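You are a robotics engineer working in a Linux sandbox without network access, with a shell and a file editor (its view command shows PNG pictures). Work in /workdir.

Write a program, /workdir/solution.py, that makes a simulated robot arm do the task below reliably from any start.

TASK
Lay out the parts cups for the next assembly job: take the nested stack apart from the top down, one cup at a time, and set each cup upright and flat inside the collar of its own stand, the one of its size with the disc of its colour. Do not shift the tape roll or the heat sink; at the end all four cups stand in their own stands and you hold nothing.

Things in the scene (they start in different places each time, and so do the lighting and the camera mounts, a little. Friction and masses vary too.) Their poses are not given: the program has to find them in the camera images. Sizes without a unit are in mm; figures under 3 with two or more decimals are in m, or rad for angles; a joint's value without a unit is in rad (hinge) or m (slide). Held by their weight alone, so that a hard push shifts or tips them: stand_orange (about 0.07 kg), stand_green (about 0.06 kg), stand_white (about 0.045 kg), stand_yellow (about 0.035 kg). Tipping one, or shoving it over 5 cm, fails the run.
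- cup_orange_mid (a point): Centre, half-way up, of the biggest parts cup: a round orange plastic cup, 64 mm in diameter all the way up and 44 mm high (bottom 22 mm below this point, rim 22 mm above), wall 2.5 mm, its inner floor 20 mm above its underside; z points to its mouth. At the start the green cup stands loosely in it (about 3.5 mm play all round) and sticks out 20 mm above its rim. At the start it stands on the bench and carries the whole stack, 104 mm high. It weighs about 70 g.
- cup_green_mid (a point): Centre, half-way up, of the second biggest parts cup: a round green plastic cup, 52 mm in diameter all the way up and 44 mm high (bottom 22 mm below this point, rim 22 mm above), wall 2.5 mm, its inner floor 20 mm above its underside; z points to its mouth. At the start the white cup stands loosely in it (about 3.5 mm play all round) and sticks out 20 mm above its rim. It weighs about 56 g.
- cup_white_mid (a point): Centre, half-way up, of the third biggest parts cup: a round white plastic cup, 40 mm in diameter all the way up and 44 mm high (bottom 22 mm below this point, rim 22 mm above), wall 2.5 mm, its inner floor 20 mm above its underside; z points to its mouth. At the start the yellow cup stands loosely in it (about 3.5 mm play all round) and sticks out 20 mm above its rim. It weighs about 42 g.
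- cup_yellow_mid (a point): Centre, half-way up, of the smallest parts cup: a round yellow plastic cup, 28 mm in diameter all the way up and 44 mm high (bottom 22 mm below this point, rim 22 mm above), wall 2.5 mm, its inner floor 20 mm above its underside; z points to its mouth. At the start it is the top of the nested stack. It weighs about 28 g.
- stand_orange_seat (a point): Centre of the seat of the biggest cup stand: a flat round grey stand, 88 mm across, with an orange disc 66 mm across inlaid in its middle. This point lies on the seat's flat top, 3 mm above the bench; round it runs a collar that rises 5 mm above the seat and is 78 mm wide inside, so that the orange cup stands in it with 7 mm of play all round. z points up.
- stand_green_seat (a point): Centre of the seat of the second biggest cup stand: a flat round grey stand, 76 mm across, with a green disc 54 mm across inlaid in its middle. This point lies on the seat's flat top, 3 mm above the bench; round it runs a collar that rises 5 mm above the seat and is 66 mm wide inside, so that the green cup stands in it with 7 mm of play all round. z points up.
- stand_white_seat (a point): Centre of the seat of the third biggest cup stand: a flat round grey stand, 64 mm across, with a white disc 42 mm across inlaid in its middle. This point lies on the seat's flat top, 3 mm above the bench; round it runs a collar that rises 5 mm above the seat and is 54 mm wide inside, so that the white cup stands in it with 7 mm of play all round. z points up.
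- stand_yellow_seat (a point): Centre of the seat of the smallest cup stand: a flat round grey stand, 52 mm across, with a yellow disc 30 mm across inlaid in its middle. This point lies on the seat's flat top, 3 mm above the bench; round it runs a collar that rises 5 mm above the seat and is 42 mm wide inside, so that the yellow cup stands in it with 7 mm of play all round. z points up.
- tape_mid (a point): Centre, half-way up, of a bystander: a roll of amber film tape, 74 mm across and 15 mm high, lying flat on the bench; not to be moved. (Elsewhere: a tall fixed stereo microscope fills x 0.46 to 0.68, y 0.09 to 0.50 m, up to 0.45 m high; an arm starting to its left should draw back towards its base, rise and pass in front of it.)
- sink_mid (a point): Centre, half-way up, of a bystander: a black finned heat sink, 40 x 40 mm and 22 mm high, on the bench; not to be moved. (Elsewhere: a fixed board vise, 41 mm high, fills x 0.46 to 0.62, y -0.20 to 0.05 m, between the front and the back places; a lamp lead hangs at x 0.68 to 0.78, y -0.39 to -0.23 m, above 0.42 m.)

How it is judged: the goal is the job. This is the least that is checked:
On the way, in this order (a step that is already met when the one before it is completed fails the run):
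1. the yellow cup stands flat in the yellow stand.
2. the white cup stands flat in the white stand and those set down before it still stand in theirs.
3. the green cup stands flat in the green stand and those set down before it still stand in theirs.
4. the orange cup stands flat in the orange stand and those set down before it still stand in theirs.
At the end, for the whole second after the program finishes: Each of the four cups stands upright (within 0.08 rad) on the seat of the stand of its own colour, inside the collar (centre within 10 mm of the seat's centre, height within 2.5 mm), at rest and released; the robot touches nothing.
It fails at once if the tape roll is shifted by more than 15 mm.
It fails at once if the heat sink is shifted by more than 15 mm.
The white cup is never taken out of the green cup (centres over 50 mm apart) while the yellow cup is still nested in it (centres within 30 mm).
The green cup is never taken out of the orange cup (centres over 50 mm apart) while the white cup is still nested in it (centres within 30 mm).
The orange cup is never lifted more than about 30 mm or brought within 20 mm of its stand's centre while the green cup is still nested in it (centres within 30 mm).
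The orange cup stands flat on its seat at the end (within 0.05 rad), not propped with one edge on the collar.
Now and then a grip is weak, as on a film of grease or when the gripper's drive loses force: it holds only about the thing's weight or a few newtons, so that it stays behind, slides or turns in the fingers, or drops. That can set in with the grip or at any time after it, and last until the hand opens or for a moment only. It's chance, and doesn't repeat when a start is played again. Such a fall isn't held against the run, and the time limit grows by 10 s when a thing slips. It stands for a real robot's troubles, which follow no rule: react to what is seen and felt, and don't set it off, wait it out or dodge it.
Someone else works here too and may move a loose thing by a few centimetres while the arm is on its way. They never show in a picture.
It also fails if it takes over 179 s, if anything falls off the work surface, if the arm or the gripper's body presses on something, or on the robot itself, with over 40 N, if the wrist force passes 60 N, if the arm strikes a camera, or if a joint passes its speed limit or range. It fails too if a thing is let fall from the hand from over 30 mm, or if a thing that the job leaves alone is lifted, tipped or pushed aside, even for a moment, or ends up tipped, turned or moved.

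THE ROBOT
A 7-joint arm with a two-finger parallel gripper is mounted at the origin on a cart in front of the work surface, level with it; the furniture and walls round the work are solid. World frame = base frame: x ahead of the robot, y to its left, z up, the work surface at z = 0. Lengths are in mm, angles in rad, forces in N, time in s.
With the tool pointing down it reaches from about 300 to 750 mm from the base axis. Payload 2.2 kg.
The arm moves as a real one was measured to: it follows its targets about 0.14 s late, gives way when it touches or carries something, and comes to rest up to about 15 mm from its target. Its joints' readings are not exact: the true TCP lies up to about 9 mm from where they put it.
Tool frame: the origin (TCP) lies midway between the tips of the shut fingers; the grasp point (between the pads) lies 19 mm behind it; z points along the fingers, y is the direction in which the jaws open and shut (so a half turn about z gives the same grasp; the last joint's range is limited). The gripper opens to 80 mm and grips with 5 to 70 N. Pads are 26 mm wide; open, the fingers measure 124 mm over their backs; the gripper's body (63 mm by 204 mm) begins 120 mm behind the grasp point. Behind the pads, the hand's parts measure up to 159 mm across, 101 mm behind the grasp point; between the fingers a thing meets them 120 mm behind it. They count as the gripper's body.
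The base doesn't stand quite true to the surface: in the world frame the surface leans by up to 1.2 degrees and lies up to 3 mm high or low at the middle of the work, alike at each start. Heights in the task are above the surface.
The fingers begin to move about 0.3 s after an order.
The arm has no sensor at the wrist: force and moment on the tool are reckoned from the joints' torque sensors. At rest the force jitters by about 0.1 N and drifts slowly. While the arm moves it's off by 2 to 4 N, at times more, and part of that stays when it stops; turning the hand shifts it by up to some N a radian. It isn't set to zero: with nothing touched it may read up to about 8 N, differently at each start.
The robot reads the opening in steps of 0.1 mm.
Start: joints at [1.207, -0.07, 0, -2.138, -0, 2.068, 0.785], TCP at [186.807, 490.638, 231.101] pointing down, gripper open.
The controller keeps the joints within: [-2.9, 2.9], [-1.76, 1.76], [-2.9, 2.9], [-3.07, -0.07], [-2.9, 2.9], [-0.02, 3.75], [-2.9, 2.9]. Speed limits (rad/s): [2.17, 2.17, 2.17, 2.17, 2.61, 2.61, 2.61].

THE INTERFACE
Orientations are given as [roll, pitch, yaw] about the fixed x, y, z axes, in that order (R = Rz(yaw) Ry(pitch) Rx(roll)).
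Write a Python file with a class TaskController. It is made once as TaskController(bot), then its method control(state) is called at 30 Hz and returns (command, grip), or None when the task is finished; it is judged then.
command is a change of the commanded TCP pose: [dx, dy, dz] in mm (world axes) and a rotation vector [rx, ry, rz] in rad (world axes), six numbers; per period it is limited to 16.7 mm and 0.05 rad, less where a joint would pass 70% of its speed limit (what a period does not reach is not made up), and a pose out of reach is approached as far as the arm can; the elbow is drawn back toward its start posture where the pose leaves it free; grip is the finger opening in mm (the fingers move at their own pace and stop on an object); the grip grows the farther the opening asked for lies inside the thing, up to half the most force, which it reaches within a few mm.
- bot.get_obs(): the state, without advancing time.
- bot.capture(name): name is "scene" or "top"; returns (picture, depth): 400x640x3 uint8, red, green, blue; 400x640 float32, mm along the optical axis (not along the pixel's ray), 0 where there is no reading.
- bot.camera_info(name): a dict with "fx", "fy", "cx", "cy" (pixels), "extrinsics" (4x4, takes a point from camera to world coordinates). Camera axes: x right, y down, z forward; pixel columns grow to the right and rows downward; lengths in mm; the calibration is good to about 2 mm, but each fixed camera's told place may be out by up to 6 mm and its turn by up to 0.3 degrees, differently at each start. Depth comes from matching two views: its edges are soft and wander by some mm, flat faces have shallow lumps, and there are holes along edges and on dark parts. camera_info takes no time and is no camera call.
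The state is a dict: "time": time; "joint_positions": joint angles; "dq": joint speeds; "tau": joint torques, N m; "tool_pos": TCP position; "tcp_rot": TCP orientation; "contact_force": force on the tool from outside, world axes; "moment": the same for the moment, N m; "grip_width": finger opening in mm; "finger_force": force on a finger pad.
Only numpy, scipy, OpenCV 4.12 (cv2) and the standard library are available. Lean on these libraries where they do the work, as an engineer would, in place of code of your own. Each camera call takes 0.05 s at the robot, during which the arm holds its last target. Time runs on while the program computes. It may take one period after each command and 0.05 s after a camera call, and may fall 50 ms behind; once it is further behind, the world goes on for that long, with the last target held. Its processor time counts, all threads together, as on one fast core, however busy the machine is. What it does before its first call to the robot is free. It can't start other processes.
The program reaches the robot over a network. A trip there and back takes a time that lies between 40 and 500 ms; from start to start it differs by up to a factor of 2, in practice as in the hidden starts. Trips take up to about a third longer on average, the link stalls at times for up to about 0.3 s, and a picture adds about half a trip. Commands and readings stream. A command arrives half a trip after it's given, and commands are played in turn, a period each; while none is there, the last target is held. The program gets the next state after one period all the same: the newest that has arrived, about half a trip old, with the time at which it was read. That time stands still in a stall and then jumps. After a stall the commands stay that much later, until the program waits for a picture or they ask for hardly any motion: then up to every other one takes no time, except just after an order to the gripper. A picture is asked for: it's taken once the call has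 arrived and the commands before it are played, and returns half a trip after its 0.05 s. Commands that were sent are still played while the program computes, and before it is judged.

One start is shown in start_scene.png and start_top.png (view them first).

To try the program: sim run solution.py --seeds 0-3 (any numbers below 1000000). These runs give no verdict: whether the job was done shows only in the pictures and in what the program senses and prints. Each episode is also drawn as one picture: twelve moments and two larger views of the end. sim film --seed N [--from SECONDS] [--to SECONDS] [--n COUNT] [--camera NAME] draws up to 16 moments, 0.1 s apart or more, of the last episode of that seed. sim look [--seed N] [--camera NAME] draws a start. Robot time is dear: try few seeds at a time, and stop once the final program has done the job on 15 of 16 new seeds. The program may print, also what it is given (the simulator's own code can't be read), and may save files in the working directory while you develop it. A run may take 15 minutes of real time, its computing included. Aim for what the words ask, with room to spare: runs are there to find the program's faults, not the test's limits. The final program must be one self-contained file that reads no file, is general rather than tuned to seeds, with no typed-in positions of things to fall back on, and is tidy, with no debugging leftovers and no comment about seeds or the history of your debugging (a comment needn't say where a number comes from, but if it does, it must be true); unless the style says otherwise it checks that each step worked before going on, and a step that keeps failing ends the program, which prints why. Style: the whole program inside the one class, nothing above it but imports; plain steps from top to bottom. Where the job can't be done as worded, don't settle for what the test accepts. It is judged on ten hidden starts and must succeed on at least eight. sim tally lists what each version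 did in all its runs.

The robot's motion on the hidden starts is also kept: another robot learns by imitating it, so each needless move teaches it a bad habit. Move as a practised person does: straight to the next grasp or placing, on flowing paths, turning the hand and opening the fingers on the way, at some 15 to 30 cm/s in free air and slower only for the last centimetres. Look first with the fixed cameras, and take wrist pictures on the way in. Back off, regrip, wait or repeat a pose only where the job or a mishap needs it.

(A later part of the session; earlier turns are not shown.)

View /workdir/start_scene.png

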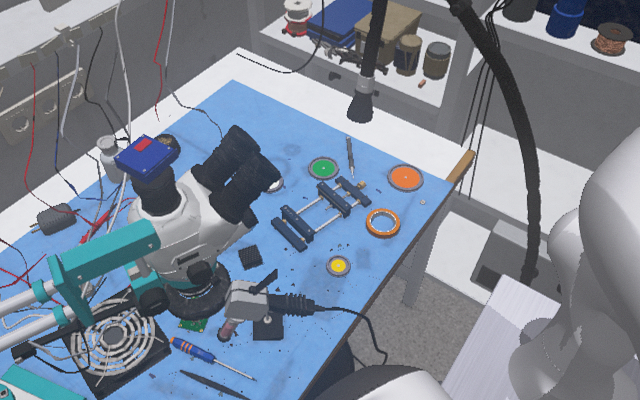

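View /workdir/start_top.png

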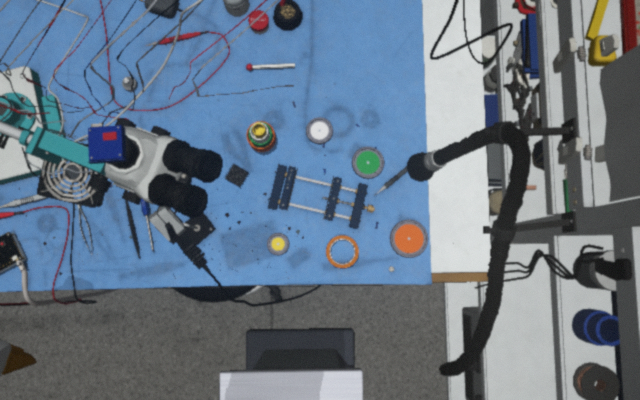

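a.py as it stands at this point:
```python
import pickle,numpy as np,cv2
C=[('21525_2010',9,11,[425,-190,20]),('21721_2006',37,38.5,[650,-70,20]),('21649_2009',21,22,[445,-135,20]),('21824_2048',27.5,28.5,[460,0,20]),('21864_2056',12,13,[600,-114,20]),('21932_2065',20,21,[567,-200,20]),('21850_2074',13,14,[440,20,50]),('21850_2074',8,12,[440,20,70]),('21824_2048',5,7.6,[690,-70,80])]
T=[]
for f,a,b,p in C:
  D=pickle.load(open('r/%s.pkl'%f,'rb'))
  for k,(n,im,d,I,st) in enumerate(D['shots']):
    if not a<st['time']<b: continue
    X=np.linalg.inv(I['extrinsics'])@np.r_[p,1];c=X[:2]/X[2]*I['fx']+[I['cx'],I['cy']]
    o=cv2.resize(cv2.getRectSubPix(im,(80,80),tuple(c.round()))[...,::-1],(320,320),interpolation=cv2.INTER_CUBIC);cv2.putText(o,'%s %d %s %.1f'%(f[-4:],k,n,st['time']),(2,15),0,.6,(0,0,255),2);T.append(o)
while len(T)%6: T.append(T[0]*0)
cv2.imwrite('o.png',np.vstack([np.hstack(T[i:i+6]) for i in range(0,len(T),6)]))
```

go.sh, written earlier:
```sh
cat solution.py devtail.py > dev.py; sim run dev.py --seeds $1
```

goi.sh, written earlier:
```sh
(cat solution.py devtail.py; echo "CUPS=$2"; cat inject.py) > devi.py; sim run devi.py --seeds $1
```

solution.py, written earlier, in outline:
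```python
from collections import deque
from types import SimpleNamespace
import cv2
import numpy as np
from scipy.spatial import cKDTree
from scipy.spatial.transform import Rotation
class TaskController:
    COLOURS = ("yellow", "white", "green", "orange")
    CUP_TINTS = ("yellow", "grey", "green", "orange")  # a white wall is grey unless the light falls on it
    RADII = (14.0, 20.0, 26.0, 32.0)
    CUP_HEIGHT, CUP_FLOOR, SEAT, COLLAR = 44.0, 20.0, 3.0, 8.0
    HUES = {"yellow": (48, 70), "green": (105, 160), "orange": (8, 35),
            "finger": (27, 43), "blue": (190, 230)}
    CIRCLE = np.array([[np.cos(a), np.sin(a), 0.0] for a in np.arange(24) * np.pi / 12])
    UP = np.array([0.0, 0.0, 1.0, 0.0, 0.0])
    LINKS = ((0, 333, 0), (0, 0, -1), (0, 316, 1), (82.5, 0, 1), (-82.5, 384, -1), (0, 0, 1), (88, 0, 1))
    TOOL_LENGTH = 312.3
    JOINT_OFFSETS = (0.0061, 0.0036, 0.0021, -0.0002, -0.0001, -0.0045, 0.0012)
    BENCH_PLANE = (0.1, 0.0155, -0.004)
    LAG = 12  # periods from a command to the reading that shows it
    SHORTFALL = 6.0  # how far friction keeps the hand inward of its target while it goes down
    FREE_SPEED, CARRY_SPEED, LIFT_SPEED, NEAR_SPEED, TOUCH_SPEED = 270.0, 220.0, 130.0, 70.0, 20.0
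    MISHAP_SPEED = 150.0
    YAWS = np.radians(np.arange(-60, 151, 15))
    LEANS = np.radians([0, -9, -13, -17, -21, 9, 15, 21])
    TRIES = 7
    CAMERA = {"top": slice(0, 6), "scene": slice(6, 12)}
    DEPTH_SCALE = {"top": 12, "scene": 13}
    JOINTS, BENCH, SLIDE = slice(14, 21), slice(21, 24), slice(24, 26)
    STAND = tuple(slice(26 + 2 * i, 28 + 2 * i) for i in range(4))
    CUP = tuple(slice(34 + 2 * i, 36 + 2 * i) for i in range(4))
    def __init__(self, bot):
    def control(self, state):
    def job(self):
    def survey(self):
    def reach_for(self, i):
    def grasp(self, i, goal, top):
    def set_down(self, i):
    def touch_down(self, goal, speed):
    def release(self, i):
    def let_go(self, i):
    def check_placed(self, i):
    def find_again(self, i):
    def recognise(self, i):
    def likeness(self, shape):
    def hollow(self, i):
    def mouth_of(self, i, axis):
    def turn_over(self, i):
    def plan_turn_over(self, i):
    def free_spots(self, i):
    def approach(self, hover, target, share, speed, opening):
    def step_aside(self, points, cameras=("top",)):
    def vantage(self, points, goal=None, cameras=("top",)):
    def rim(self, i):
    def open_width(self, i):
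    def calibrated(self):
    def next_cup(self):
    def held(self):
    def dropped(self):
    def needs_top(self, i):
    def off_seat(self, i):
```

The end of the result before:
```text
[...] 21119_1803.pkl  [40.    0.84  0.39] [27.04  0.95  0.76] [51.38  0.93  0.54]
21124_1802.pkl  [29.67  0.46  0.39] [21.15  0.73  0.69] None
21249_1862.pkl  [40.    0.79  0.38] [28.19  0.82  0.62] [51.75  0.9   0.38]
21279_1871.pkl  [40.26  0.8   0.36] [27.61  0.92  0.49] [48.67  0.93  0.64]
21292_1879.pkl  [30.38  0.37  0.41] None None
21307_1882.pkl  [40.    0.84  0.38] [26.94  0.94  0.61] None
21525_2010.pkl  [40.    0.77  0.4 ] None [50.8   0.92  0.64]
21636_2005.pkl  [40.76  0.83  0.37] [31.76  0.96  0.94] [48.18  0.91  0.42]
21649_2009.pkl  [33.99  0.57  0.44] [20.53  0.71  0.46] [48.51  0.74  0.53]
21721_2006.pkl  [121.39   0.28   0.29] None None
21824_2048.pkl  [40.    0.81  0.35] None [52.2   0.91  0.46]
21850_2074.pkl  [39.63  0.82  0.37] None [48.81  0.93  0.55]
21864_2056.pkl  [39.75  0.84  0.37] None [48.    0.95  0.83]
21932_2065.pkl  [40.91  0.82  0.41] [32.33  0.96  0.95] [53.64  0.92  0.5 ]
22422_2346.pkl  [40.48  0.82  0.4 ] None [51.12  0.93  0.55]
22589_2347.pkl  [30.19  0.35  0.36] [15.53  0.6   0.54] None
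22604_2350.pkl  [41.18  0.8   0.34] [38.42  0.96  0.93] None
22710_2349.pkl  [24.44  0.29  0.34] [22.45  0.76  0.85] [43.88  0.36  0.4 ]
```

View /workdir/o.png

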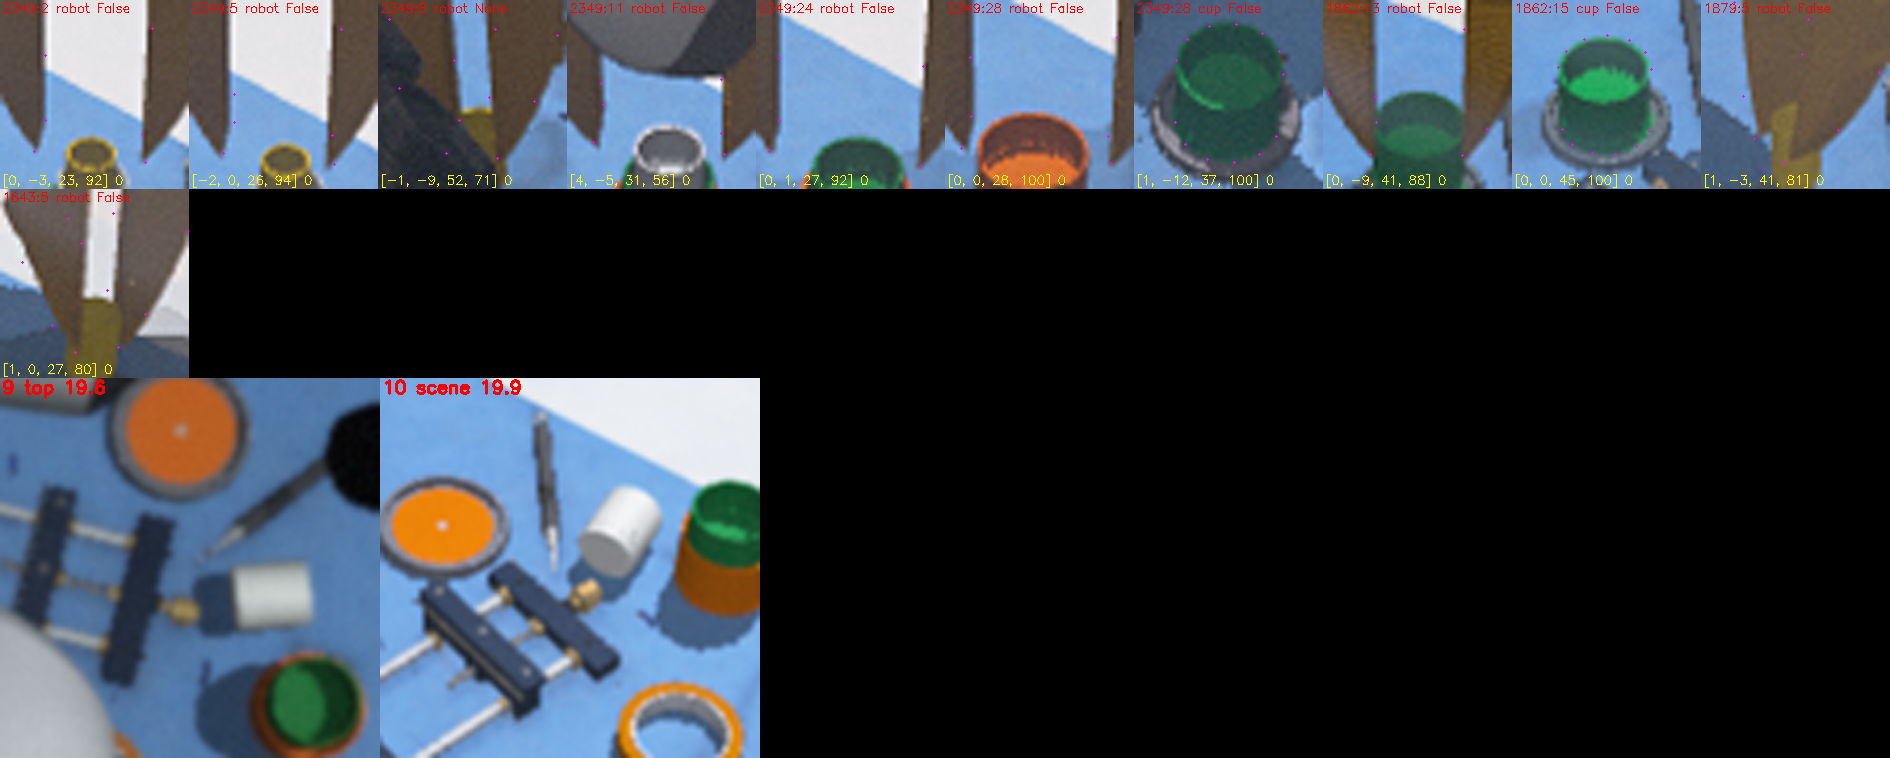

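```bash
cd /workdir; mv r/* old/; cat > a.py <<'E'
import pickle,cv2,numpy as np,glob
from solution import TaskController as T
np.set_printoptions(suppress=True,precision=2,linewidth=170)
A={};Z=[]
for f in sorted(glob.glob('old/2*.pkl')):
    D=pickle.load(open(f,'rb'))
    for k,t,nm,col,r,m,d,px in D['obs']:
        if nm=='stand' and k<2 and m[0][3]>95:
            hsv=cv2.cvtColor(D['shots'][k][1].astype('f4')/255,cv2.COLOR_RGB2HSV);c=px[0].mean(0)
            for name,P in ((col,c+(px[1]-c)*.6),('ring',c+(px[0]-c)*.87),('mat',c+(px[0]-c)*1.3)):
                A.setdefault((name,D['shots'][k][0]),[]).append(np.median(T.sample(hsv,P),0))
    L=D['log']
    for i in range(60,len(L)-12):
        a,b=L[i-1],L[i]
        if b[4]<a[4]-25 and f>'old/21': Z.append([np.hypot(*b[1][:2]),b[1][2],np.degrees(b[1][4]),b[2][2]-b[1][2],b[3][2]-(b[0]['tool_pos'][2]-b[2][2]),L[i+1][0]['tool_pos'][2]-b[0]['tool_pos'][2],L[i+12][0]['tool_pos'][2]-b[0]['tool_pos'][2],b[0]['time']])
for k,v in sorted(A.items()): print(k,np.min(v,0),np.median(v,0),np.max(v,0))
Z=np.array(Z);Z=np.c_[Z,Z[:,3]+Z[:,6]-Z[:,4]]
for lo,hi in ((0,480),(480,580),(580,660),(660,800)):
  for zl,zh in ((0,35),(35,75),(75,100)):
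    m=(Z[:,0]>lo)&(Z[:,0]<hi)&(Z[:,1]>zl)&(Z[:,1]<zh)
    if m.any(): print(lo,zl,m.sum(),'at close',Z[m,3].mean().round(1),'final',np.sort(Z[m,3]+Z[m,6]).round(1),'open-loop',Z[m,8].mean().round(1))
E
python3 a.py
```

```text
('green', 'scene') [144.32   0.91   0.57] [144.54   0.92   0.61] [144.76   0.94   0.65]
('green', 'top') [132.39   0.6    0.52] [133.83   0.67   0.53] [136.15   0.68   0.67]
('mat', 'scene') [206.4    0.42   0.66] [213.14   0.46   0.82] [214.4    0.48   0.91]
('mat', 'top') [193.33   0.36   0.57] [211.05   0.48   0.68] [213.33   0.51   0.78]
('orange', 'scene') [26.15  0.8   0.92] [28.14  0.88  0.92] [30.13  0.96  0.93]
('orange', 'top') [23.18  0.79  0.84] [23.72  0.81  0.87] [24.27  0.83  0.88]
('ring', 'scene') [213.13   0.06   0.39] [233.14   0.1    0.51] [260.     0.22   0.59]
('ring', 'top') [192.     0.04   0.28] [210.     0.12   0.4 ] [230.38   0.22   0.52]
('white', 'scene') [78.23  0.01  0.86] [165.     0.04   0.86] [206.67   0.05   0.89]
('white', 'top') [92.    0.02  0.82] [132.86   0.03   0.85] [156.     0.07   0.89]
('yellow', 'scene') [47.94  0.8   0.8 ] [55.43  0.97  0.89] [58.91  0.98  0.95]
('yellow', 'top') [46.75  0.52  0.65] [57.02  0.69  0.78] [61.94  0.76  0.91]
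0 0 12 at close 2.0 final [-0.5  0.8  1.   1.1  1.1  1.2  1.2  1.2  1.3  1.3  1.4  1.5] open-loop 1.3
0 35 6 at close 2.2 final [0.2 1.1 1.3 1.7 1.7 1.7] open-loop 1.3
0 75 5 at close 1.8 final [0.4 0.4 0.6 1.6 1.9] open-loop 1.9
480 0 6 at close 1.9 final [-0.5  0.8  0.8  0.9  0.9  0.9] open-loop 1.0
480 35 9 at close 2.1 final [-0.4  0.2  0.6  0.8  0.8  0.9  0.9  1.   1. ] open-loop 0.6
480 75 6 at close 1.9 final [-1.7 -1.4 -1.3 -1.2 -1.1 -1.1] open-loop -1.3
580 0 7 at close 1.9 final [0.2 0.2 0.3 0.6 0.8 0.8 0.9] open-loop 0.5
580 35 2 at close 2.3 final [-0.3 -0. ] open-loop -0.1
580 75 2 at close 1.6 final [-3.2 -0.7] open-loop -2.0
660 0 6 at close 1.9 final [-2.2 -1.4 -1.1 -1.1 -0.8 -0.5] open-loop -1.2
660 35 16 at close 1.5 final [-5.9 -2.8 -2.2 -2.1 -2.  -2.  -1.9 -1.9 -1.7 -1.4 -1.1 -1.  -1.  -0.7 -0.6 -0. ] open-loop -2.3
660 75 12 at close 0.6 final [-6.5 -3.8 -3.6 -3.4 -3.1 -2.7 -2.5 -2.4 -2.2 -1.5 -0.8  0.5] open-loop -3.3
```

```bash
cd /workdir && cat -n solution.py | sed -n 1,520p
```

```bash
cd /workdir && cat ed.py go.sh goi.sh devtail.py chk.py; ls
```

```text
     1	from collections import deque
     2	from types import SimpleNamespace
     3	
     4	import cv2
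     5	import numpy as np
     6	from scipy.spatial import cKDTree
     7	from scipy.spatial.transform import Rotation
     8	
     9	
    10	class TaskController:
    11	    """Takes the stack of cups apart and sets each cup in its stand.
    12	
    13	    One Kalman filter holds the errors of both cameras and of the joints, the bench plane and the
    14	    places of the cups and stands. It is fed with outlines fitted in the pictures: cups, stands,
    15	    the fingers (scene camera) and the dark cap on the wrist (top camera).
    16	    A hand pose is [x, y, z, yaw, lean]; the lean is a turn about the jaws' axis. Units: mm, rad, N.
    17	    """
    18	
    19	    COLOURS = ("yellow", "white", "green", "orange")
    20	    CUP_TINTS = ("yellow", "grey", "green", "orange")  # a white wall is grey unless the light falls on it
    21	    RADII = (14.0, 20.0, 26.0, 32.0)
    22	    CUP_HEIGHT, CUP_FLOOR, SEAT, COLLAR = 44.0, 20.0, 3.0, 8.0
    23	    HUES = {"yellow": (48, 70), "green": (105, 160), "orange": (8, 35),
    24	            "finger": (27, 43), "blue": (190, 230)}
    25	    CIRCLE = np.array([[np.cos(a), np.sin(a), 0.0] for a in np.arange(24) * np.pi / 12])
    26	    UP = np.array([0.0, 0.0, 1.0, 0.0, 0.0])
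    27	
    28	    # The arm: (a, d, sign of the twist) of each link, and wrist to TCP.
    29	    LINKS = ((0, 333, 0), (0, 0, -1), (0, 316, 1), (82.5, 0, 1), (-82.5, 384, -1), (0, 0, 1), (88, 0, 1))
    30	    TOOL_LENGTH = 312.3
    31	    # Calibration of the rig (joint offsets; the bench's height and slopes), refined by the filter in each run.
    32	    JOINT_OFFSETS = (0.0061, 0.0036, 0.0021, -0.0002, -0.0001, -0.0045, 0.0012)
    33	    BENCH_PLANE = (0.1, 0.0155, -0.004)
    34	    LAG = 12  # periods from a command to the reading that shows it
    35	    SHORTFALL = 6.0  # how far friction keeps the hand inward of its target while it goes down
    36	    FREE_SPEED, CARRY_SPEED, LIFT_SPEED, NEAR_SPEED, TOUCH_SPEED = 270.0, 220.0, 130.0, 70.0, 20.0
    37	    MISHAP_SPEED = 150.0
    38	    YAWS = np.radians(np.arange(-60, 151, 15))
    39	    LEANS = np.radians([0, -9, -13, -17, -21, 9, 15, 21])
    40	    TRIES = 7
    41	
    42	    # Where the unknowns lie in the filter's state.
    43	    CAMERA = {"top": slice(0, 6), "scene": slice(6, 12)}
    44	    DEPTH_SCALE = {"top": 12, "scene": 13}
    45	    JOINTS, BENCH, SLIDE = slice(14, 21), slice(21, 24), slice(24, 26)
    46	    STAND = tuple(slice(26 + 2 * i, 28 + 2 * i) for i in range(4))
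    47	    CUP = tuple(slice(34 + 2 * i, 36 + 2 * i) for i in range(4))
    48	
    49	    def __init__(self, bot):
    50	        self.bot = bot
    51	        camera = [3.5] * 3 + [0.003] * 3
    52	        spread = camera * 2 + [0.005] * 2 + [0.002] * 7 + [1, 0.002, 0.002] + [1] * 18
    53	        self.x = np.zeros(len(spread))
    54	        self.x[self.JOINTS], self.x[self.BENCH] = self.JOINT_OFFSETS, self.BENCH_PLANE
    55	        self.P = np.diag(np.square(spread))
    56	        self.level = [self.CUP_FLOOR * (3 - i) for i in range(4)]  # each cup's underside above the bench
    57	        self.status = ["waiting"] * 4  # or "gripping", "held", "placed", "seated", "lost", "fallen"
    58	        self.mouth = None  # the way a fallen cup's mouth points
    59	        self.cup_found, self.stand_found = [None] * 4, [None] * 4  # true, false, or None while hidden
    60	        self.touched_high = False
    61	        self.seen_robot = set()
    62	        self.grasp_joints = None
    63	        self.pick_turn = self.place_turn = None  # (yaw, lean) at the cup and at its stand
    64	        self.views = {}
    65	        self.opening = 80.0
    66	        self.steering = True
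    67	        self.state = None
    68	        self.steps = self.job()
    69	
    70	    def control(self, state):
    71	        self.state = state
    72	        try:
    73	            next(self.steps)
    74	        except StopIteration:
    75	            return None
    76	        except RuntimeError as reason:
    77	            print("Stopped:", reason)
    78	            return None
    79	        return self.command(), self.opening
    80	
    81	    # ------------------------------------------------------------------ the job
    82	
    83	    def job(self):
    84	        self.start_servo()
    85	        self.survey()
    86	        tries = [0] * 4
    87	        while self.status != ["seated"] * 4:
    88	            i = self.next_cup()
    89	            if i is None:
    90	                yield from self.check_placed(max(k for k in range(4) if self.status[k] == "placed"))
    91	                continue
    92	            tries[i] += 1
    93	            if tries[i] > self.TRIES:
    94	                raise RuntimeError(f"the {self.COLOURS[i]} cup is not in its stand after {self.TRIES} tries")
    95	            if self.status[i] == "lost":
    96	                yield from self.find_again(i)
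    97	            if self.status[i] == "fallen":
    98	                print(f"The {self.COLOURS[i]} cup has fallen over.")
    99	                yield from self.turn_over(i)
   100	                continue
   101	            self.choose_turns(i)
   102	            if not (yield from self.reach_for(i)):
   103	                continue
   104	            self.pick_turn = self.clear_turn(self.pick_pose, i, self.pick_turn)
   105	            if not (yield from self.grasp(i, self.pick_pose(i, self.pick_turn), self.rim(i))):
   106	                print(f"The fingers missed the {self.COLOURS[i]} cup.")
   107	                self.status[i] = "waiting"
   108	                self.inherit(self.CUP[i], self.CUP[i], 4.0)
   109	                continue
   110	            if not (yield from self.set_down(i)):
   111	                print(f"The {self.COLOURS[i]} cup slipped out of the fingers.")
   112	                stayed_behind = np.linalg.norm(self.tcp()[:2] - self.x[self.CUP[i]]) < 30
   113	                self.status[i] = "waiting" if stayed_behind else "lost"
   114	                self.inherit(self.CUP[i], self.CUP[i], 3.0)
   115	                self.opening = self.open_width(i)
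   116	                continue
   117	            yield from self.release(i)
   118	        print("All four cups stand in their stands.")
   119	
   120	    def survey(self):
   121	        """First look: the bench, the stands, the stack and whatever is in the way."""
   122	        top, scene = self.take("top"), self.take("scene")
   123	        self.first_views = dict(self.views)
   124	        for view in (top, scene):
   125	            self.measure_bench(view)
   126	        for i, colour in enumerate(self.COLOURS):
   127	            if not self.search(top, self.STAND[i], lambda x: self.stand_shape(x, i), self.SEAT):
   128	                raise RuntimeError(f"the {colour} stand is not to be seen")
   129	        if not self.search(top, self.CUP[0], lambda x: self.cup_shape(x, 0), self.rim(0)):
   130	            raise RuntimeError("the stack is not to be seen")
   131	        for i in (1, 2, 3):
   132	            self.forget(self.CUP[i], self.x[self.CUP[0]])
   133	        for view in (top, scene):
   134	            for i in (1, 2, 3):
   135	                self.observe(view, lambda x: self.stand_shape(x, i), [], noise=0.35)
   136	            self.update(view)
   137	        self.map_obstacles()
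   138	
   139	    def reach_for(self, i):
   140	        """Bring the open hand towards cup i; true if the cup is there and those before it are in their stands."""
   141	        self.cup_found[i] = None
   142	        hover = self.above(self.pick_pose(i, self.pick_turn), self.rim(i))
   143	        yield from self.approach(hover, self.cup_ring(i), 0.6, self.FREE_SPEED, self.open_width(i))
   144	        if not self.cup_found[i] and self.status[i] == "waiting":
   145	            yield from self.step_aside(self.cup_ring(i))
   146	        if not self.cup_found[i]:
   147	            self.status[i] = "lost"
   148	        return self.status[i] == "waiting" and self.next_cup() == i
   149	
   150	    def grasp(self, i, goal, top):
   151	        """Lower the fingers round cup i, which is `top` high, and shut them; true if they hold it."""
   152	        hover = self.above(goal, top)
   153	        descent = [(goal + 10 * self.UP, self.NEAR_SPEED), (goal, 40.0)]
   154	        if not (yield from self.go_down(hover, self.FREE_SPEED, descent)) or not (yield from self.settle()):
   155	            return False
   156	        diameter = 2 * self.RADII[i]
   157	        self.status[i] = "gripping"
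   158	        yield from self.move_fingers(diameter - 17, lambda width: width < diameter - 12 or self.state["finger_force"] > 25)
   159	        excess = self.state["grip_width"] - diameter
   160	        if not -7 < excess < 1.5:  # the soft fingers give by about 4 mm
   161	            if excess > 0 and self.level[i] >= self.CUP_FLOOR:  # caught the next cup's rim: the stack is higher
   162	                self.x[self.BENCH.start] += 2.5
   163	            yield from self.move_fingers(min(diameter + excess + 7, 80), lambda width: self.state["finger_force"] < 1)
   164	            return False
   165	        self.status[i] = "held"
   166	        self.grasp_joints = np.array(self.state["joint_positions"])
   167	        self.forget(self.SLIDE, [0, 0], 1.0)
   168	        return True
   169	
   170	    def set_down(self, i):
   171	        """Carry cup i to its stand and lower it until it is borne; false if it is lost on the way."""
   172	        self.stand_found[i] = None
   173	        hover = self.place_pose(i, self.place_turn) + 30 * self.UP
   174	        yield from self.approach(hover, self.stand_ring(i), 0.35, self.CARRY_SPEED, self.opening)
   175	        in_sight = self.stand_found[i] and self.scene_share(self.stand_ring(i)) >= 0.35
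   176	        for _ in range(2):
   177	            if self.stand_found[i] is False and not self.dropped():
   178	                yield from self.step_aside(self.stand_ring(i, 20))
   179	                in_sight = True
   180	            if self.dropped():
   181	                return False
   182	            self.place_turn = self.clear_turn(self.place_pose, i, self.place_turn)
   183	            goal = self.place_pose(i, self.place_turn)
   184	            yield from self.touch_down(goal, self.CARRY_SPEED)
   185	            if self.dropped():
   186	                return False
   187	            self.touched_high = self.tcp()[2] - goal[2] > 3.5
   188	            if in_sight or not self.touched_high:
   189	                break
   190	            print(f"The {self.COLOURS[i]} cup met something above its seat; looking at the stand again.")
   191	            self.stand_found[i] = False
   192	        return True
   193	
   194	    def touch_down(self, goal, speed):
   195	        descent = [(goal + 13 * self.UP, self.NEAR_SPEED), (goal - 18 * self.UP, self.TOUCH_SPEED)]
   196	        yield from self.go_down(goal + 30 * self.UP, speed, descent)
   197	
   198	    def release(self, i):
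   199	        """Let go. A cup that came down to seat height is confirmed by a later look, any other at once."""
   200	        base = self.held_base(self.x, i, self.hand(self.x, self.state["joint_positions"]))
   201	        self.forget(self.CUP[i], base[:2], 2.5)
   202	        self.level[i], self.status[i] = self.SEAT, "placed"
   203	        yield from self.let_go(i)
   204	        if self.touched_high and self.status[i] == "placed":
   205	            yield from self.check_placed(i)
   206	
   207	    def let_go(self, i):
   208	        wide = self.open_width(i)
   209	        yield from self.move_fingers(wide, lambda width: width > wide - 10)
   210	        if self.state["grip_width"] < wide - 10:
   211	            raise RuntimeError("the fingers do not open")
   212	
   213	    def check_placed(self, i):
   214	        """Get the hand out of the way of a cup that was set down and see that it is seated."""
   215	        if not self.needs_top(i) and np.linalg.norm(self.ref[:2] - self.x[self.CUP[i]]) < 20:
   216	            yield from self.follow(self.timed([(self.ref + 60 * self.UP, self.LIFT_SPEED)]))
   217	            yield from self.pause_and_look("scene")
   218	        if self.status[i] == "placed":
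   219	            rings = [ring(k) for k in range(4) if self.status[k] == "placed" and (k == i or self.needs_top(k))
   220	                     for ring in (self.cup_ring, self.stand_ring)]
   221	            yield from self.step_aside(np.vstack(rings))
   222	        if self.status[i] == "placed":
   223	            self.status[i] = "lost"
   224	
   225	    def find_again(self, i):
   226	        """Look for a cup that is not where it should be: close by at first, then all over the bench."""
   227	        self.status[:i] = ["placed" if status == "seated" else status for status in self.status[:i]]
   228	        near = self.CIRCLE * 90 + [*self.tcp()[:2], 20]
   229	        bench = np.array([[x, y, 20] for x in range(400, 760, 50) for y in range(-300, 120, 50)])
   230	        laid_down = self.mouth
   231	        for area in (near, bench):
   232	            yield from self.step_aside(area)
   233	            if not self.recognise(i):
   234	                continue
   235	            ring = self.CIRCLE[::2] * (self.RADII[i] + 12) + self.on_bench(self.x, self.x[self.CUP[i]], 25)
   236	            cameras = ("top", "scene") if self.status[i] == "fallen" and laid_down is None else ("top",)
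   237	            if all(self.arm_leaves(self.ref[None], ring, camera)[0] > 0.9 for camera in cameras):
   238	                return
   239	            yield from self.step_aside(ring, ("top", "scene"))
   240	            self.mouth = laid_down
   241	            if self.recognise(i):
   242	                return
   243	        raise RuntimeError(f"the {self.COLOURS[i]} cup is not to be seen on the bench")
   244	
   245	    def recognise(self, i):
   246	        """Find cup i in the last pictures: in its stand, in the stack, or anywhere on the bench."""
   247	        view, standing = self.views["top"], lambda x: self.cup_shape(x, i)
   248	        seats = [(self.SEAT, self.STAND[i])] + [(self.CUP_FLOOR * (3 - i), self.CUP[i + 1]) for _ in range(i < 3)]
   249	        for self.level[i], seat in seats:
   250	            self.inherit(self.CUP[i], seat, 4.0)
   251	            found = self.observe(view, standing, [], noise=1.0, movable=self.CUP[i], reach=4, height=self.rim(i))
   252	            if found and self.hollow(i):
   253	                self.status[i] = "placed" if self.level[i] == self.SEAT else "waiting"
   254	                self.update(view)
   255	                return True
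   256	        self.level[i] = 0.0
   257	        shapes = [standing] + [lambda x, a=a: self.lying_shape(x, i, a) for a in np.arange(4) * np.pi / 4]
   258	        if not any(self.search(view, self.CUP[i], shape, 48) for shape in shapes):
< truncated lines 259-293 >
...	        beyond = []
   294	        for points in (end, barrel):
   295	            pixels, expected = self.project(self.x, view, points)
   296	            beyond.append(np.median(self.sample(view.depth, pixels) - expected))
   297	        return axis if beyond[0] - beyond[1] > 6 else -axis
   298	
   299	    def turn_over(self, i):
   300	        """Give a fallen cup a quarter turn about the jaws' axis and put it down on a free spot.
   301	
   302	        That stands a lying cup up, and lays an upside-down cup on its side.
   303	        """
   304	        pick, place, mouth = self.plan_turn_over(i)
   305	        top = self.CUP_HEIGHT if self.mouth[2] else 2 * self.RADII[i]
   306	        yield from self.travel(self.above(pick, top + 8), self.MISHAP_SPEED, self.open_width(i))
   307	        laid_down = None
   308	        if (yield from self.grasp(i, pick, top + 8)):
   309	            yield from self.touch_down(place, self.MISHAP_SPEED)
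   310	            laid_down = None if self.dropped() else mouth
   311	            self.status[i] = "lost"
   312	            self.forget(self.CUP[i], place[:2])
   313	            yield from self.let_go(i)
   314	        self.status[i], self.mouth = "lost", laid_down
   315	
   316	    def plan_turn_over(self, i):
   317	        """The hand's poses before and after the quarter turn, and the way the mouth then points."""
   318	        radius, opening = self.RADII[i], self.open_width(i)
   319	        heights = (self.CUP_HEIGHT / 2, radius) if self.mouth[2] else (radius, self.CUP_HEIGHT / 2)
   320	        heading = np.arctan2(self.mouth[1], self.mouth[0])
   321	        spots, plans = self.free_spots(i), []
   322	        for side, lean in ((side, lean) for side in (1, -1) for lean in np.radians([25, 35, 45, 60])):
   323	            past = min(10, (heights[0] - 4 - 13 * np.sin(lean)) / np.cos(lean),
   324	                       (heights[1] - 4 - 13 * np.cos(lean)) / np.sin(lean))
   325	            yaws = self.YAWS if self.mouth[2] else [(heading + np.pi * (side < 0) + 2.3) % (2 * np.pi) - 2.3]
   326	            ends = []
   327	            for places, height, angles, tilt in (([self.x[self.CUP[i]]], heights[0], yaws, lean),
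   328	                                                 (spots, heights[1], self.YAWS[::2], lean - np.pi / 2)):
   329	                poses = np.array([[*self.on_bench(self.x, place, height), yaw, side * tilt]
   330	                                  for place in places for yaw in angles])
   331	                poses[:, :3] += past * self.rotation(poses).as_matrix()[:, :, 2]
   332	                ends.append((poses, self.intrusion(poses, opening, i)))
   333	            (picks, pick_costs), (places, place_costs) = ends
   334	            pick = picks[(pick_costs + 5 * abs(picks[:, 3] - self.ref[3])).argmin()]
   335	            costs = pick_costs.min() + place_costs + 0.02 * np.linalg.norm((places - pick) * [1, 1, 0, 150, 0], axis=1)
   336	            plans += [(costs[k] + 5 * abs(lean - np.pi / 4), pick, places[k]) for k in np.argsort(costs)[:3]]
   337	        plans = [(cost + 3 * self.route(self.ref, pick + 50 * self.UP, 1, opening)[1]
   338	                  + 3 * self.route(pick, place + 30 * self.UP, 1, opening, i)[1], pick, place)
   339	                 for cost, pick, place in sorted(plans, key=lambda plan: plan[0])[:8]]
   340	        cost, pick, place = min(plans, key=lambda plan: plan[0])
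   341	        if cost > 45:
   342	            raise RuntimeError(f"the fallen {self.COLOURS[i]} cup lies where the hand cannot safely turn it over")
   343	        return pick, place, (self.rotation(place) * self.rotation(pick).inv()).apply(self.mouth)
   344	
   345	    def free_spots(self, i):
   346	        """Places on the bare mat with room for cup i and the fingers round it."""
   347	        spots = np.array([[x, y, 0.0] for x in range(380, 740, 25) for y in range(-290, 100, 25)])
   348	        disc = np.vstack([self.CIRCLE * share * (self.RADII[i] + 15) for share in (0.4, 0.7, 1)])
   349	        view = self.first_views["top"]
   350	        pixels = self.project(self.x, view, spots[:, None] + disc)[0]
   351	        free = self.sample(self.tint(view, "blue") > 0.3, pixels).mean(axis=1) > 0.93
   352	        free &= self.low_tree.query(spots[:, :2])[0] > self.RADII[i] + 20
   353	        for k in range(4):
   354	            free &= np.linalg.norm(spots[:, :2] - self.x[self.STAND[k]], axis=1) > self.RADII[i] + self.RADII[k] + 24
   355	        free &= np.hypot(spots[:, 0], spots[:, 1]) < 730
   356	        if not free.any():
   357	            raise RuntimeError("there is no free spot on the bench")
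   358	        return spots[free]
   359	
   360	    def approach(self, hover, target, share, speed, opening):
   361	        """Travel towards a hover pose and look at the target as late as a camera can see it.
   362	
   363	        That is from the hover pose if the scene camera sees that share of the target. If not, it is from the
   364	        last pose at which the arm leaves it in the top camera's view, and the approach ends there.
   365	        """
   366	        seen = self.scene_share(target)
   367	        if seen < share:
   368	            stop, detour = self.vantage(target, hover)
   369	            if np.array_equal(stop, self.ref):
   370	                self.update(self.views["top"])
   371	                self.opening = opening
   372	                return
   373	            if seen < 0.2 or detour < 60:
   374	                yield from self.travel(stop, speed, opening)
   375	                yield from self.pause_and_look(*(["top"] if self.calibrated else ["top", "scene"]))
   376	                return
   377	        yield from self.travel(hover, speed, opening)
   378	        yield from self.pause_and_look(*(["scene"] if self.calibrated else ["scene", "top"]))
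   379	
   380	    def step_aside(self, points, cameras=("top",)):
   381	        """Move the arm by as little as lets the cameras see the points, and look."""
   382	        yield from self.travel(self.vantage(points, cameras=cameras)[0], self.CARRY_SPEED, self.opening)
   383	        yield from self.pause_and_look("top", "scene")
   384	
   385	    def vantage(self, points, goal=None, cameras=("top",)):
   386	        """A pose near the goal, or else near the hand, at which the cameras see the points; and the detour."""
   387	        held = self.held()
   388	        end = self.ref if goal is None else goal
   389	        leans = {end[4]} if held is not None else {np.clip(end[4], -0.37, 0.37), 0.0, -0.37}
   390	        poses = np.array([[x, y, up, end[3], lean] for x in range(280 if held is None else 400, 710, 25)
   391	                          for y in range(-240, 190 if x < 380 else 70, 25) for up in (90, 125, 160, 230) for lean in leans])
   392	        poses = poses[np.hypot(poses[:, 0], poses[:, 1]) > 340]
   393	        floor = self.skyline(poses[:, :2], self.opening / 2 + 25, held) + (25 if held is None else 55)
   394	        poses = poses[poses[:, 2] > np.maximum(floor, end[2] - 5)]
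   395	        handicap = np.full(len(poses), 30.0)
   396	        if goal is not None:
   397	            way = [pose for pose, _ in self.route(self.ref, goal, 1, self.opening, held)[0]]
   398	            just_looked = np.linalg.norm(self.hand(self.x, self.views["top"].joints)[:3, 3] - self.ref[:3]) < 15
   399	            poses = np.vstack([poses, way, self.ref])
   400	            handicap = np.r_[handicap, np.zeros(len(way)), -60 if just_looked else 1e4]
   401	        before, after = (np.linalg.norm((poses - pose) * [1, 1, 0.5, 0, 150], axis=1) for pose in (self.ref, end))
   402	        hidden = sum((0.92 - self.arm_leaves(poses, points, camera)).clip(0) for camera in cameras)
   403	        cost = before + 2.5 * after + handicap + 6000 * hidden
   404	        if not self.calibrated:  # the scene camera has yet to see the fingers
   405	            cost += 300 * (1 - self.scene_share(poses[:, None, :3] + self.CIRCLE[::6] * 30))
   406	        best = np.argsort(cost)[:200]
   407	        cost = cost[best] + 40 * self.intrusion(poses[best], self.opening) * (handicap[best] > 0)
   408	        best = best[cost.argmin()]
   409	        return poses[best], before[best] + after[best] - np.linalg.norm(end[:2] - self.ref[:2])
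   410	
   411	    # ------------------------------------------------------------------ grasps and routes
   412	
   413	    def rim(self, i):
   414	        return self.level[i] + self.CUP_HEIGHT
   415	
   416	    def open_width(self, i):
   417	        return min(2 * self.RADII[i] + 28, 80.0)
   418	
   419	    @property
   420	    def calibrated(self):
   421	        return len(self.seen_robot) == 2
   422	
   423	    def next_cup(self):
   424	        return next((i for i in range(4) if self.status[i] not in ("placed", "seated")), None)
   425	
   426	    def held(self):
   427	        return self.status.index("held") if "held" in self.status else None
   428	
   429	    def dropped(self):
   430	        return self.held() is not None and self.state["grip_width"] < 2 * self.RADII[self.held()] - 10
   431	
   432	    def needs_top(self, i):
   433	        """Whether cup i can be checked only from above; from the side, white on grey does not show."""
   434	        return self.COLOURS[i] == "white" or self.scene_share(self.cup_ring(i)) < 0.8
   435	
   436	    def off_seat(self, i):
   437	        return np.linalg.norm(self.x[self.CUP[i]] - self.x[self.STAND[i]])
   438	
   439	    def grip_depth(self, i, turn):
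   440	        """How far the tips go below the rim: the pads' low corners stay above the next cup's rim."""
   441	        return (16.0 if self.level[i] >= self.CUP_FLOOR else 27.0) - 13 * abs(np.sin(turn[1]))
   442	
   443	    def above(self, pose, height):
   444	        """The pose raised until the tips are clear of a thing of that height."""
   445	        return np.r_[self.on_bench(self.x, pose, height + 18), pose[3:]]
   446	
   447	    def pick_pose(self, i, turn):
   448	        return np.r_[self.on_bench(self.x, self.x[self.CUP[i]], self.rim(i) - self.grip_depth(i, turn)), turn]
   449	
   450	    def place_pose(self, i, turn):
   451	        seat = self.on_bench(self.x, self.x[self.STAND[i]], self.SEAT)
   452	        if self.status[i] != "held":
   453	            return np.r_[seat + [0, 0, self.CUP_HEIGHT - self.grip_depth(i, turn)], turn]
   454	        hand = np.eye(4)
   455	        hand[:3, :3] = self.rotation(np.r_[seat, turn]).as_matrix()
   456	        return np.r_[seat - self.held_base(self.x, i, hand), turn]
   457	
   458	    def turn_costs(self, pose_of, i, leans):
   459	        """For each lean and yaw: the cost of coming near things, of a poor view and of leaning."""
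   460	        poses = np.array([pose_of(i, (0, lean)) for lean in leans]).repeat(len(self.YAWS), axis=0)
   461	        poses[:, 3] = np.tile(self.YAWS, len(leans))
   462	        intrusion = np.maximum(*(self.intrusion(poses + up * self.UP, self.open_width(i), i) for up in (0, 40)))
   463	        sight = poses[0, :2] - self.views["scene"].info["extrinsics"][:2, 3]
   464	        cost = 0.3 * intrusion + 0.8 * np.sin(poses[:, 3] - np.arctan2(sight[1], sight[0])) ** 2 + 1.5 * abs(poses[:, 4])
   465	        return cost.reshape(len(leans), -1)
   466	
   467	    def choose_turns(self, i):
   468	        """Yaw and lean at the cup and at its stand. The lean is the same at both, so the cup stays upright."""
   469	        yaws, leans, opening = self.YAWS, self.LEANS, self.open_width(i)
   470	        total = (self.turn_costs(self.pick_pose, i, leans)[:, :, None] + 0.5 * abs(yaws - self.ref[3])[:, None]
   471	                 + self.turn_costs(self.place_pose, i, leans)[:, None, :] + 0.5 * abs(yaws[:, None] - yaws))
   472	        least = np.inf
   473	        for flat in np.argsort(total, axis=None)[:10]:
   474	            lean, first, second = np.unravel_index(flat, total.shape)
   475	            cost = total[lean, first, second]
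   476	            if cost >= least:
   477	                break
   478	            turns = (yaws[first], leans[lean]), (yaws[second], leans[lean])
   479	            pick, place = self.pick_pose(i, turns[0]) + 35 * self.UP, self.place_pose(i, turns[1]) + 30 * self.UP
   480	            cost += self.route(self.ref, pick, 1, opening)[1] + self.route(pick, place, 1, opening, i)[1]
   481	            if cost < least:
   482	                least, (self.pick_turn, self.place_turn) = cost, turns
   483	
   484	    def clear_turn(self, pose_of, i, turn):
   485	        """The planned turn, or a better yaw if the target has since been moved towards something."""
   486	        if self.intrusion(pose_of(i, turn)[None], self.open_width(i), i)[0] < 5:
   487	            return turn
   488	        cost = self.turn_costs(pose_of, i, [turn[1]])[0] + 1.5 * abs(self.YAWS - turn[0])
   489	        return self.YAWS[cost.argmin()], turn[1]
   490	
   491	    def route(self, start, goal, speed, opening, carried=None):
   492	        """Waypoints of a low arc from start to goal that clears everything, and the cost of its detour."""
   493	        way = []
   494	        if start[1] > 200:  # left of the microscope: draw back and pass in front of it
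   495	            way = [(np.r_[xyz, start[3] + share * (goal[3] - start[3]), 0], speed)
   496	                   for xyz, share in (([270, 300, 245], 0.1), ([325, 150, 235], 0.3), ([365, 50, 200], 0.5))]
   497	            start = way[-1][0]
   498	        hang = 4.0 if carried is None else 34.0
   499	        span = goal[:2] - start[:2]
   500	        length = np.linalg.norm(span) + 1e-6
   501	        u = np.linspace(0, 1, 1 + int(max(length / 20, abs(goal - start)[3:].max() / 0.15, 2)))
   502	        best = None
   503	        for bow, rise in ((0, 0), (0, 35), (35, 0), (-35, 0), (35, 35), (-35, 35), (70, 35), (-70, 35), (0, 80), (0, 150)):
   504	            poses = start + u[:, None] * (goal - start)
   505	            poses[:, :2] += np.sin(np.pi * u)[:, None] * bow * np.array([-span[1], span[0]]) / length
   506	            floor = self.skyline(poses[:, :2], opening / 2 + 22, carried) + hang + 20
   507	            floor[-1] = goal[2]
   508	            floor[0] = max(floor[0], start[2])
   509	            poses[:, 2] = self.taut(u, floor) + rise * np.sin(np.pi * u)
   510	            intrusion = self.intrusion(poses[1:-1], opening, carried).max()
   511	            cost = 0.3 * intrusion + 0.005 * np.hypot(bow, rise)
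   512	            if best is None or cost < best[1]:
   513	                best = poses, cost
   514	            if intrusion < 1:
   515	                break
   516	        return way + [(best[0][0], self.LIFT_SPEED)] + [(pose, speed) for pose in best[0][1:]], best[1]
   517	
   518	    @staticmethod
   519	    def taut(u, floor):
   520	        """A string pulled tight over the heights `floor`."""
```

```text
import re
s=open('solution.py').read()
def R(a,b):
    global s
    assert s.count(a)==1,(s.count(a),a)
    s=s.replace(a,b)
def M(name,new):
    "replace a whole method"
    global s
    m=re.search(r'^    def %s\(.*?(?=^\n*    (?:def |@|# ---|# A shape)|\Z)'%name,s,re.S|re.M)
    assert m,name
    s=s[:m.start()]+new.strip('\n')+'\n'+s[m.end():]
def save(): open('solution.py','w').write(s)
cat solution.py devtail.py > dev.py; sim run dev.py --seeds $1
(cat solution.py devtail.py; echo "CUPS=$2"; cat inject.py) > devi.py; sim run devi.py --seeds $1

import pickle as _pk, os as _os, time as _tm
np.set_printoptions(suppress=True,precision=1,linewidth=170)
_Base=TaskController
class TaskController(_Base):
    def __init__(s,bot):
        super().__init__(bot); s._log=[]; s._shots=[]; s._txt=[]; s._obs=[]
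        for n in ('reach_for','grasp','set_down','step_aside','find_again','turn_over','check_placed'):
            def w(*a,_f=getattr(s,n),_n=n):
                r=yield from _f(*a)
                s._p(_n,[x for x in a if isinstance(x,int)],r,'tcp',s.tcp(),'ref',s.ref[:3],np.degrees(s.ref[3:]).round(),'w',round(s.state['grip_width'],1),round(s.state['finger_force']),''.join(x[0] for x in s.status),s.mouth if s.mouth is not None else '',*(['dz %.1f'%(s.tcp()[2]-s.place_pose(a[0],s.place_turn)[2]),'dxy',(s.tcp()-s.place_pose(a[0],s.place_turn)[:3])[:2],'slide',s.x[s.SLIDE]] if _n=='set_down' else []))
                return r
            setattr(s,n,w)
    def _p(s,*a): s._txt.append('%.1f '%s.state['time']+' '.join(str(x) for x in a))
    def take(s,n):
        v=super().take(n); v.k=len(s._shots); s._shots.append((n,(v.rgb*255).round().astype('u1'),v.depth,v.info,s.state)); return v
    def match(s,p,r):
        o=super().match(p,r); s._m.append(np.r_[o[0],o[1]*100,o[2]*100].round().astype(int).tolist()); return o
    _m=[]
    def observe(s,view,shape,cover,noise,movable=None,**k):
        s._m=[]; x0=s.x.copy(); r=super().observe(view,shape,cover,noise,movable,**k)
        sh=shape(s.x); nm='robot' if movable is None else 'slide' if movable==s.SLIDE else ('stand' if movable in s.STAND else 'cup')
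        d=(s.x-x0)[movable] if movable else np.zeros(2)
        s._obs.append((view.k,s.state['time'],nm,sh[-1][1],r,s._m,d,[s.project(s.x,view,p)[0] for p,c in sh]))
        if np.linalg.norm(d)>7 or r is False: s._p('   !!',view.name,view.k,nm,sh[-1][1],r,s._m,d)
        return r
    def control(s,st):
        t=_tm.process_time(); old=list(s.status)
        try: o=super().control(st)
        except Exception:
            import traceback; s._p(traceback.format_exc()); o=None
        t=_tm.process_time()-t
        for i in range(4):
            if old[i]=='placed' and s.status[i]!='placed': s._p('   verdict',i,s.status[i],s.x[s.CUP[i]]-s.x[s.STAND[i]])
        s._log.append((s.state,s.ref.copy(),s.tcp(),s.trim.copy(),s.opening,t))
        if o is None:
            f='r/%d_%d.pkl'%(_tm.time()%100000,_os.getpid())
            print(f,'dq',s.x[s.JOINTS]*1e3,'bench',s.x[s.BENCH]*[1,1e3,1e3],'cpu>.1:',[round(l[5],2) for l in s._log if l[5]>.15]); print('\n'.join(s._txt))
            _pk.dump(dict(log=s._log,shots=s._shots,obs=s._obs,x=s.x,pts=getattr(s,'obstacles',None) and s.obstacles.data),open(f,'wb'))
        return o
import pickle,numpy as np,sys
from kin import *
from scipy.spatial import cKDTree
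np.set_printoptions(suppress=True,precision=1,linewidth=170)
for f in sys.argv[1:]:
    D=pickle.load(open(f,'rb'));L=D['log'];tree=cKDTree(D['pts']);best={}
    for l in L[::2]:
        F=fk(l[0]['joint_positions']+D['x'][14:21]);T=F[6]@TOOL;w=l[0]['grip_width']
        for nm,M,S in (('link5',F[4],[(0,y,z,r) for y,z,r in [(0,0,52),(45,0,50),(85,0,50),(95,-70,36),(85,-140,38),(45,-215,58)]]),('hand',T,[(0,y,-z,34) for y in(-72,-25,25,72) for z in(165,195)]+[(0,0,-z,45) for z in(245,295,350)]),('fing',T,[(0,s*(w/2+o),-b,r) for s in(-1,1) for o,b,r in((3,10,11),(12,40,17),(20,80,20),(22,115,22))])):
            S=np.array(S,float);P=S[:,:3]@M[:3,:3].T+M[:3,3];d,k=tree.query(P);d=d-S[:,3];j=d.argmin()
            if nm not in best or d[j]<best[nm][0]: best[nm]=(round(d[j]),round(l[0]['time'],1),tree.data[k[j]].round().astype(int).tolist())
    print(f,best)
a.py
a2.py
chk.py
d
dev.py
devi.py
devtail.py
dips.py
e
e1.py
e2.py
e3.py
e4.py
e5.py
e6.py
e7.py
ed.py
fit.py
go.sh
goi.sh
h.png
hm.py
inject.py
kin.py
o.png
o2.png
o3.png
ob.py
ob2.py
off.py
old
pics
pl.py
plot.py
probe.py
r
rep.py
rig.py
s.png
scene.png
sh.py
solution.py
start_scene.png
start_top.png
t.png
t1.py
top.png
tour.py
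tour2.py
v.py
v2.py
vis.py
z.png
```

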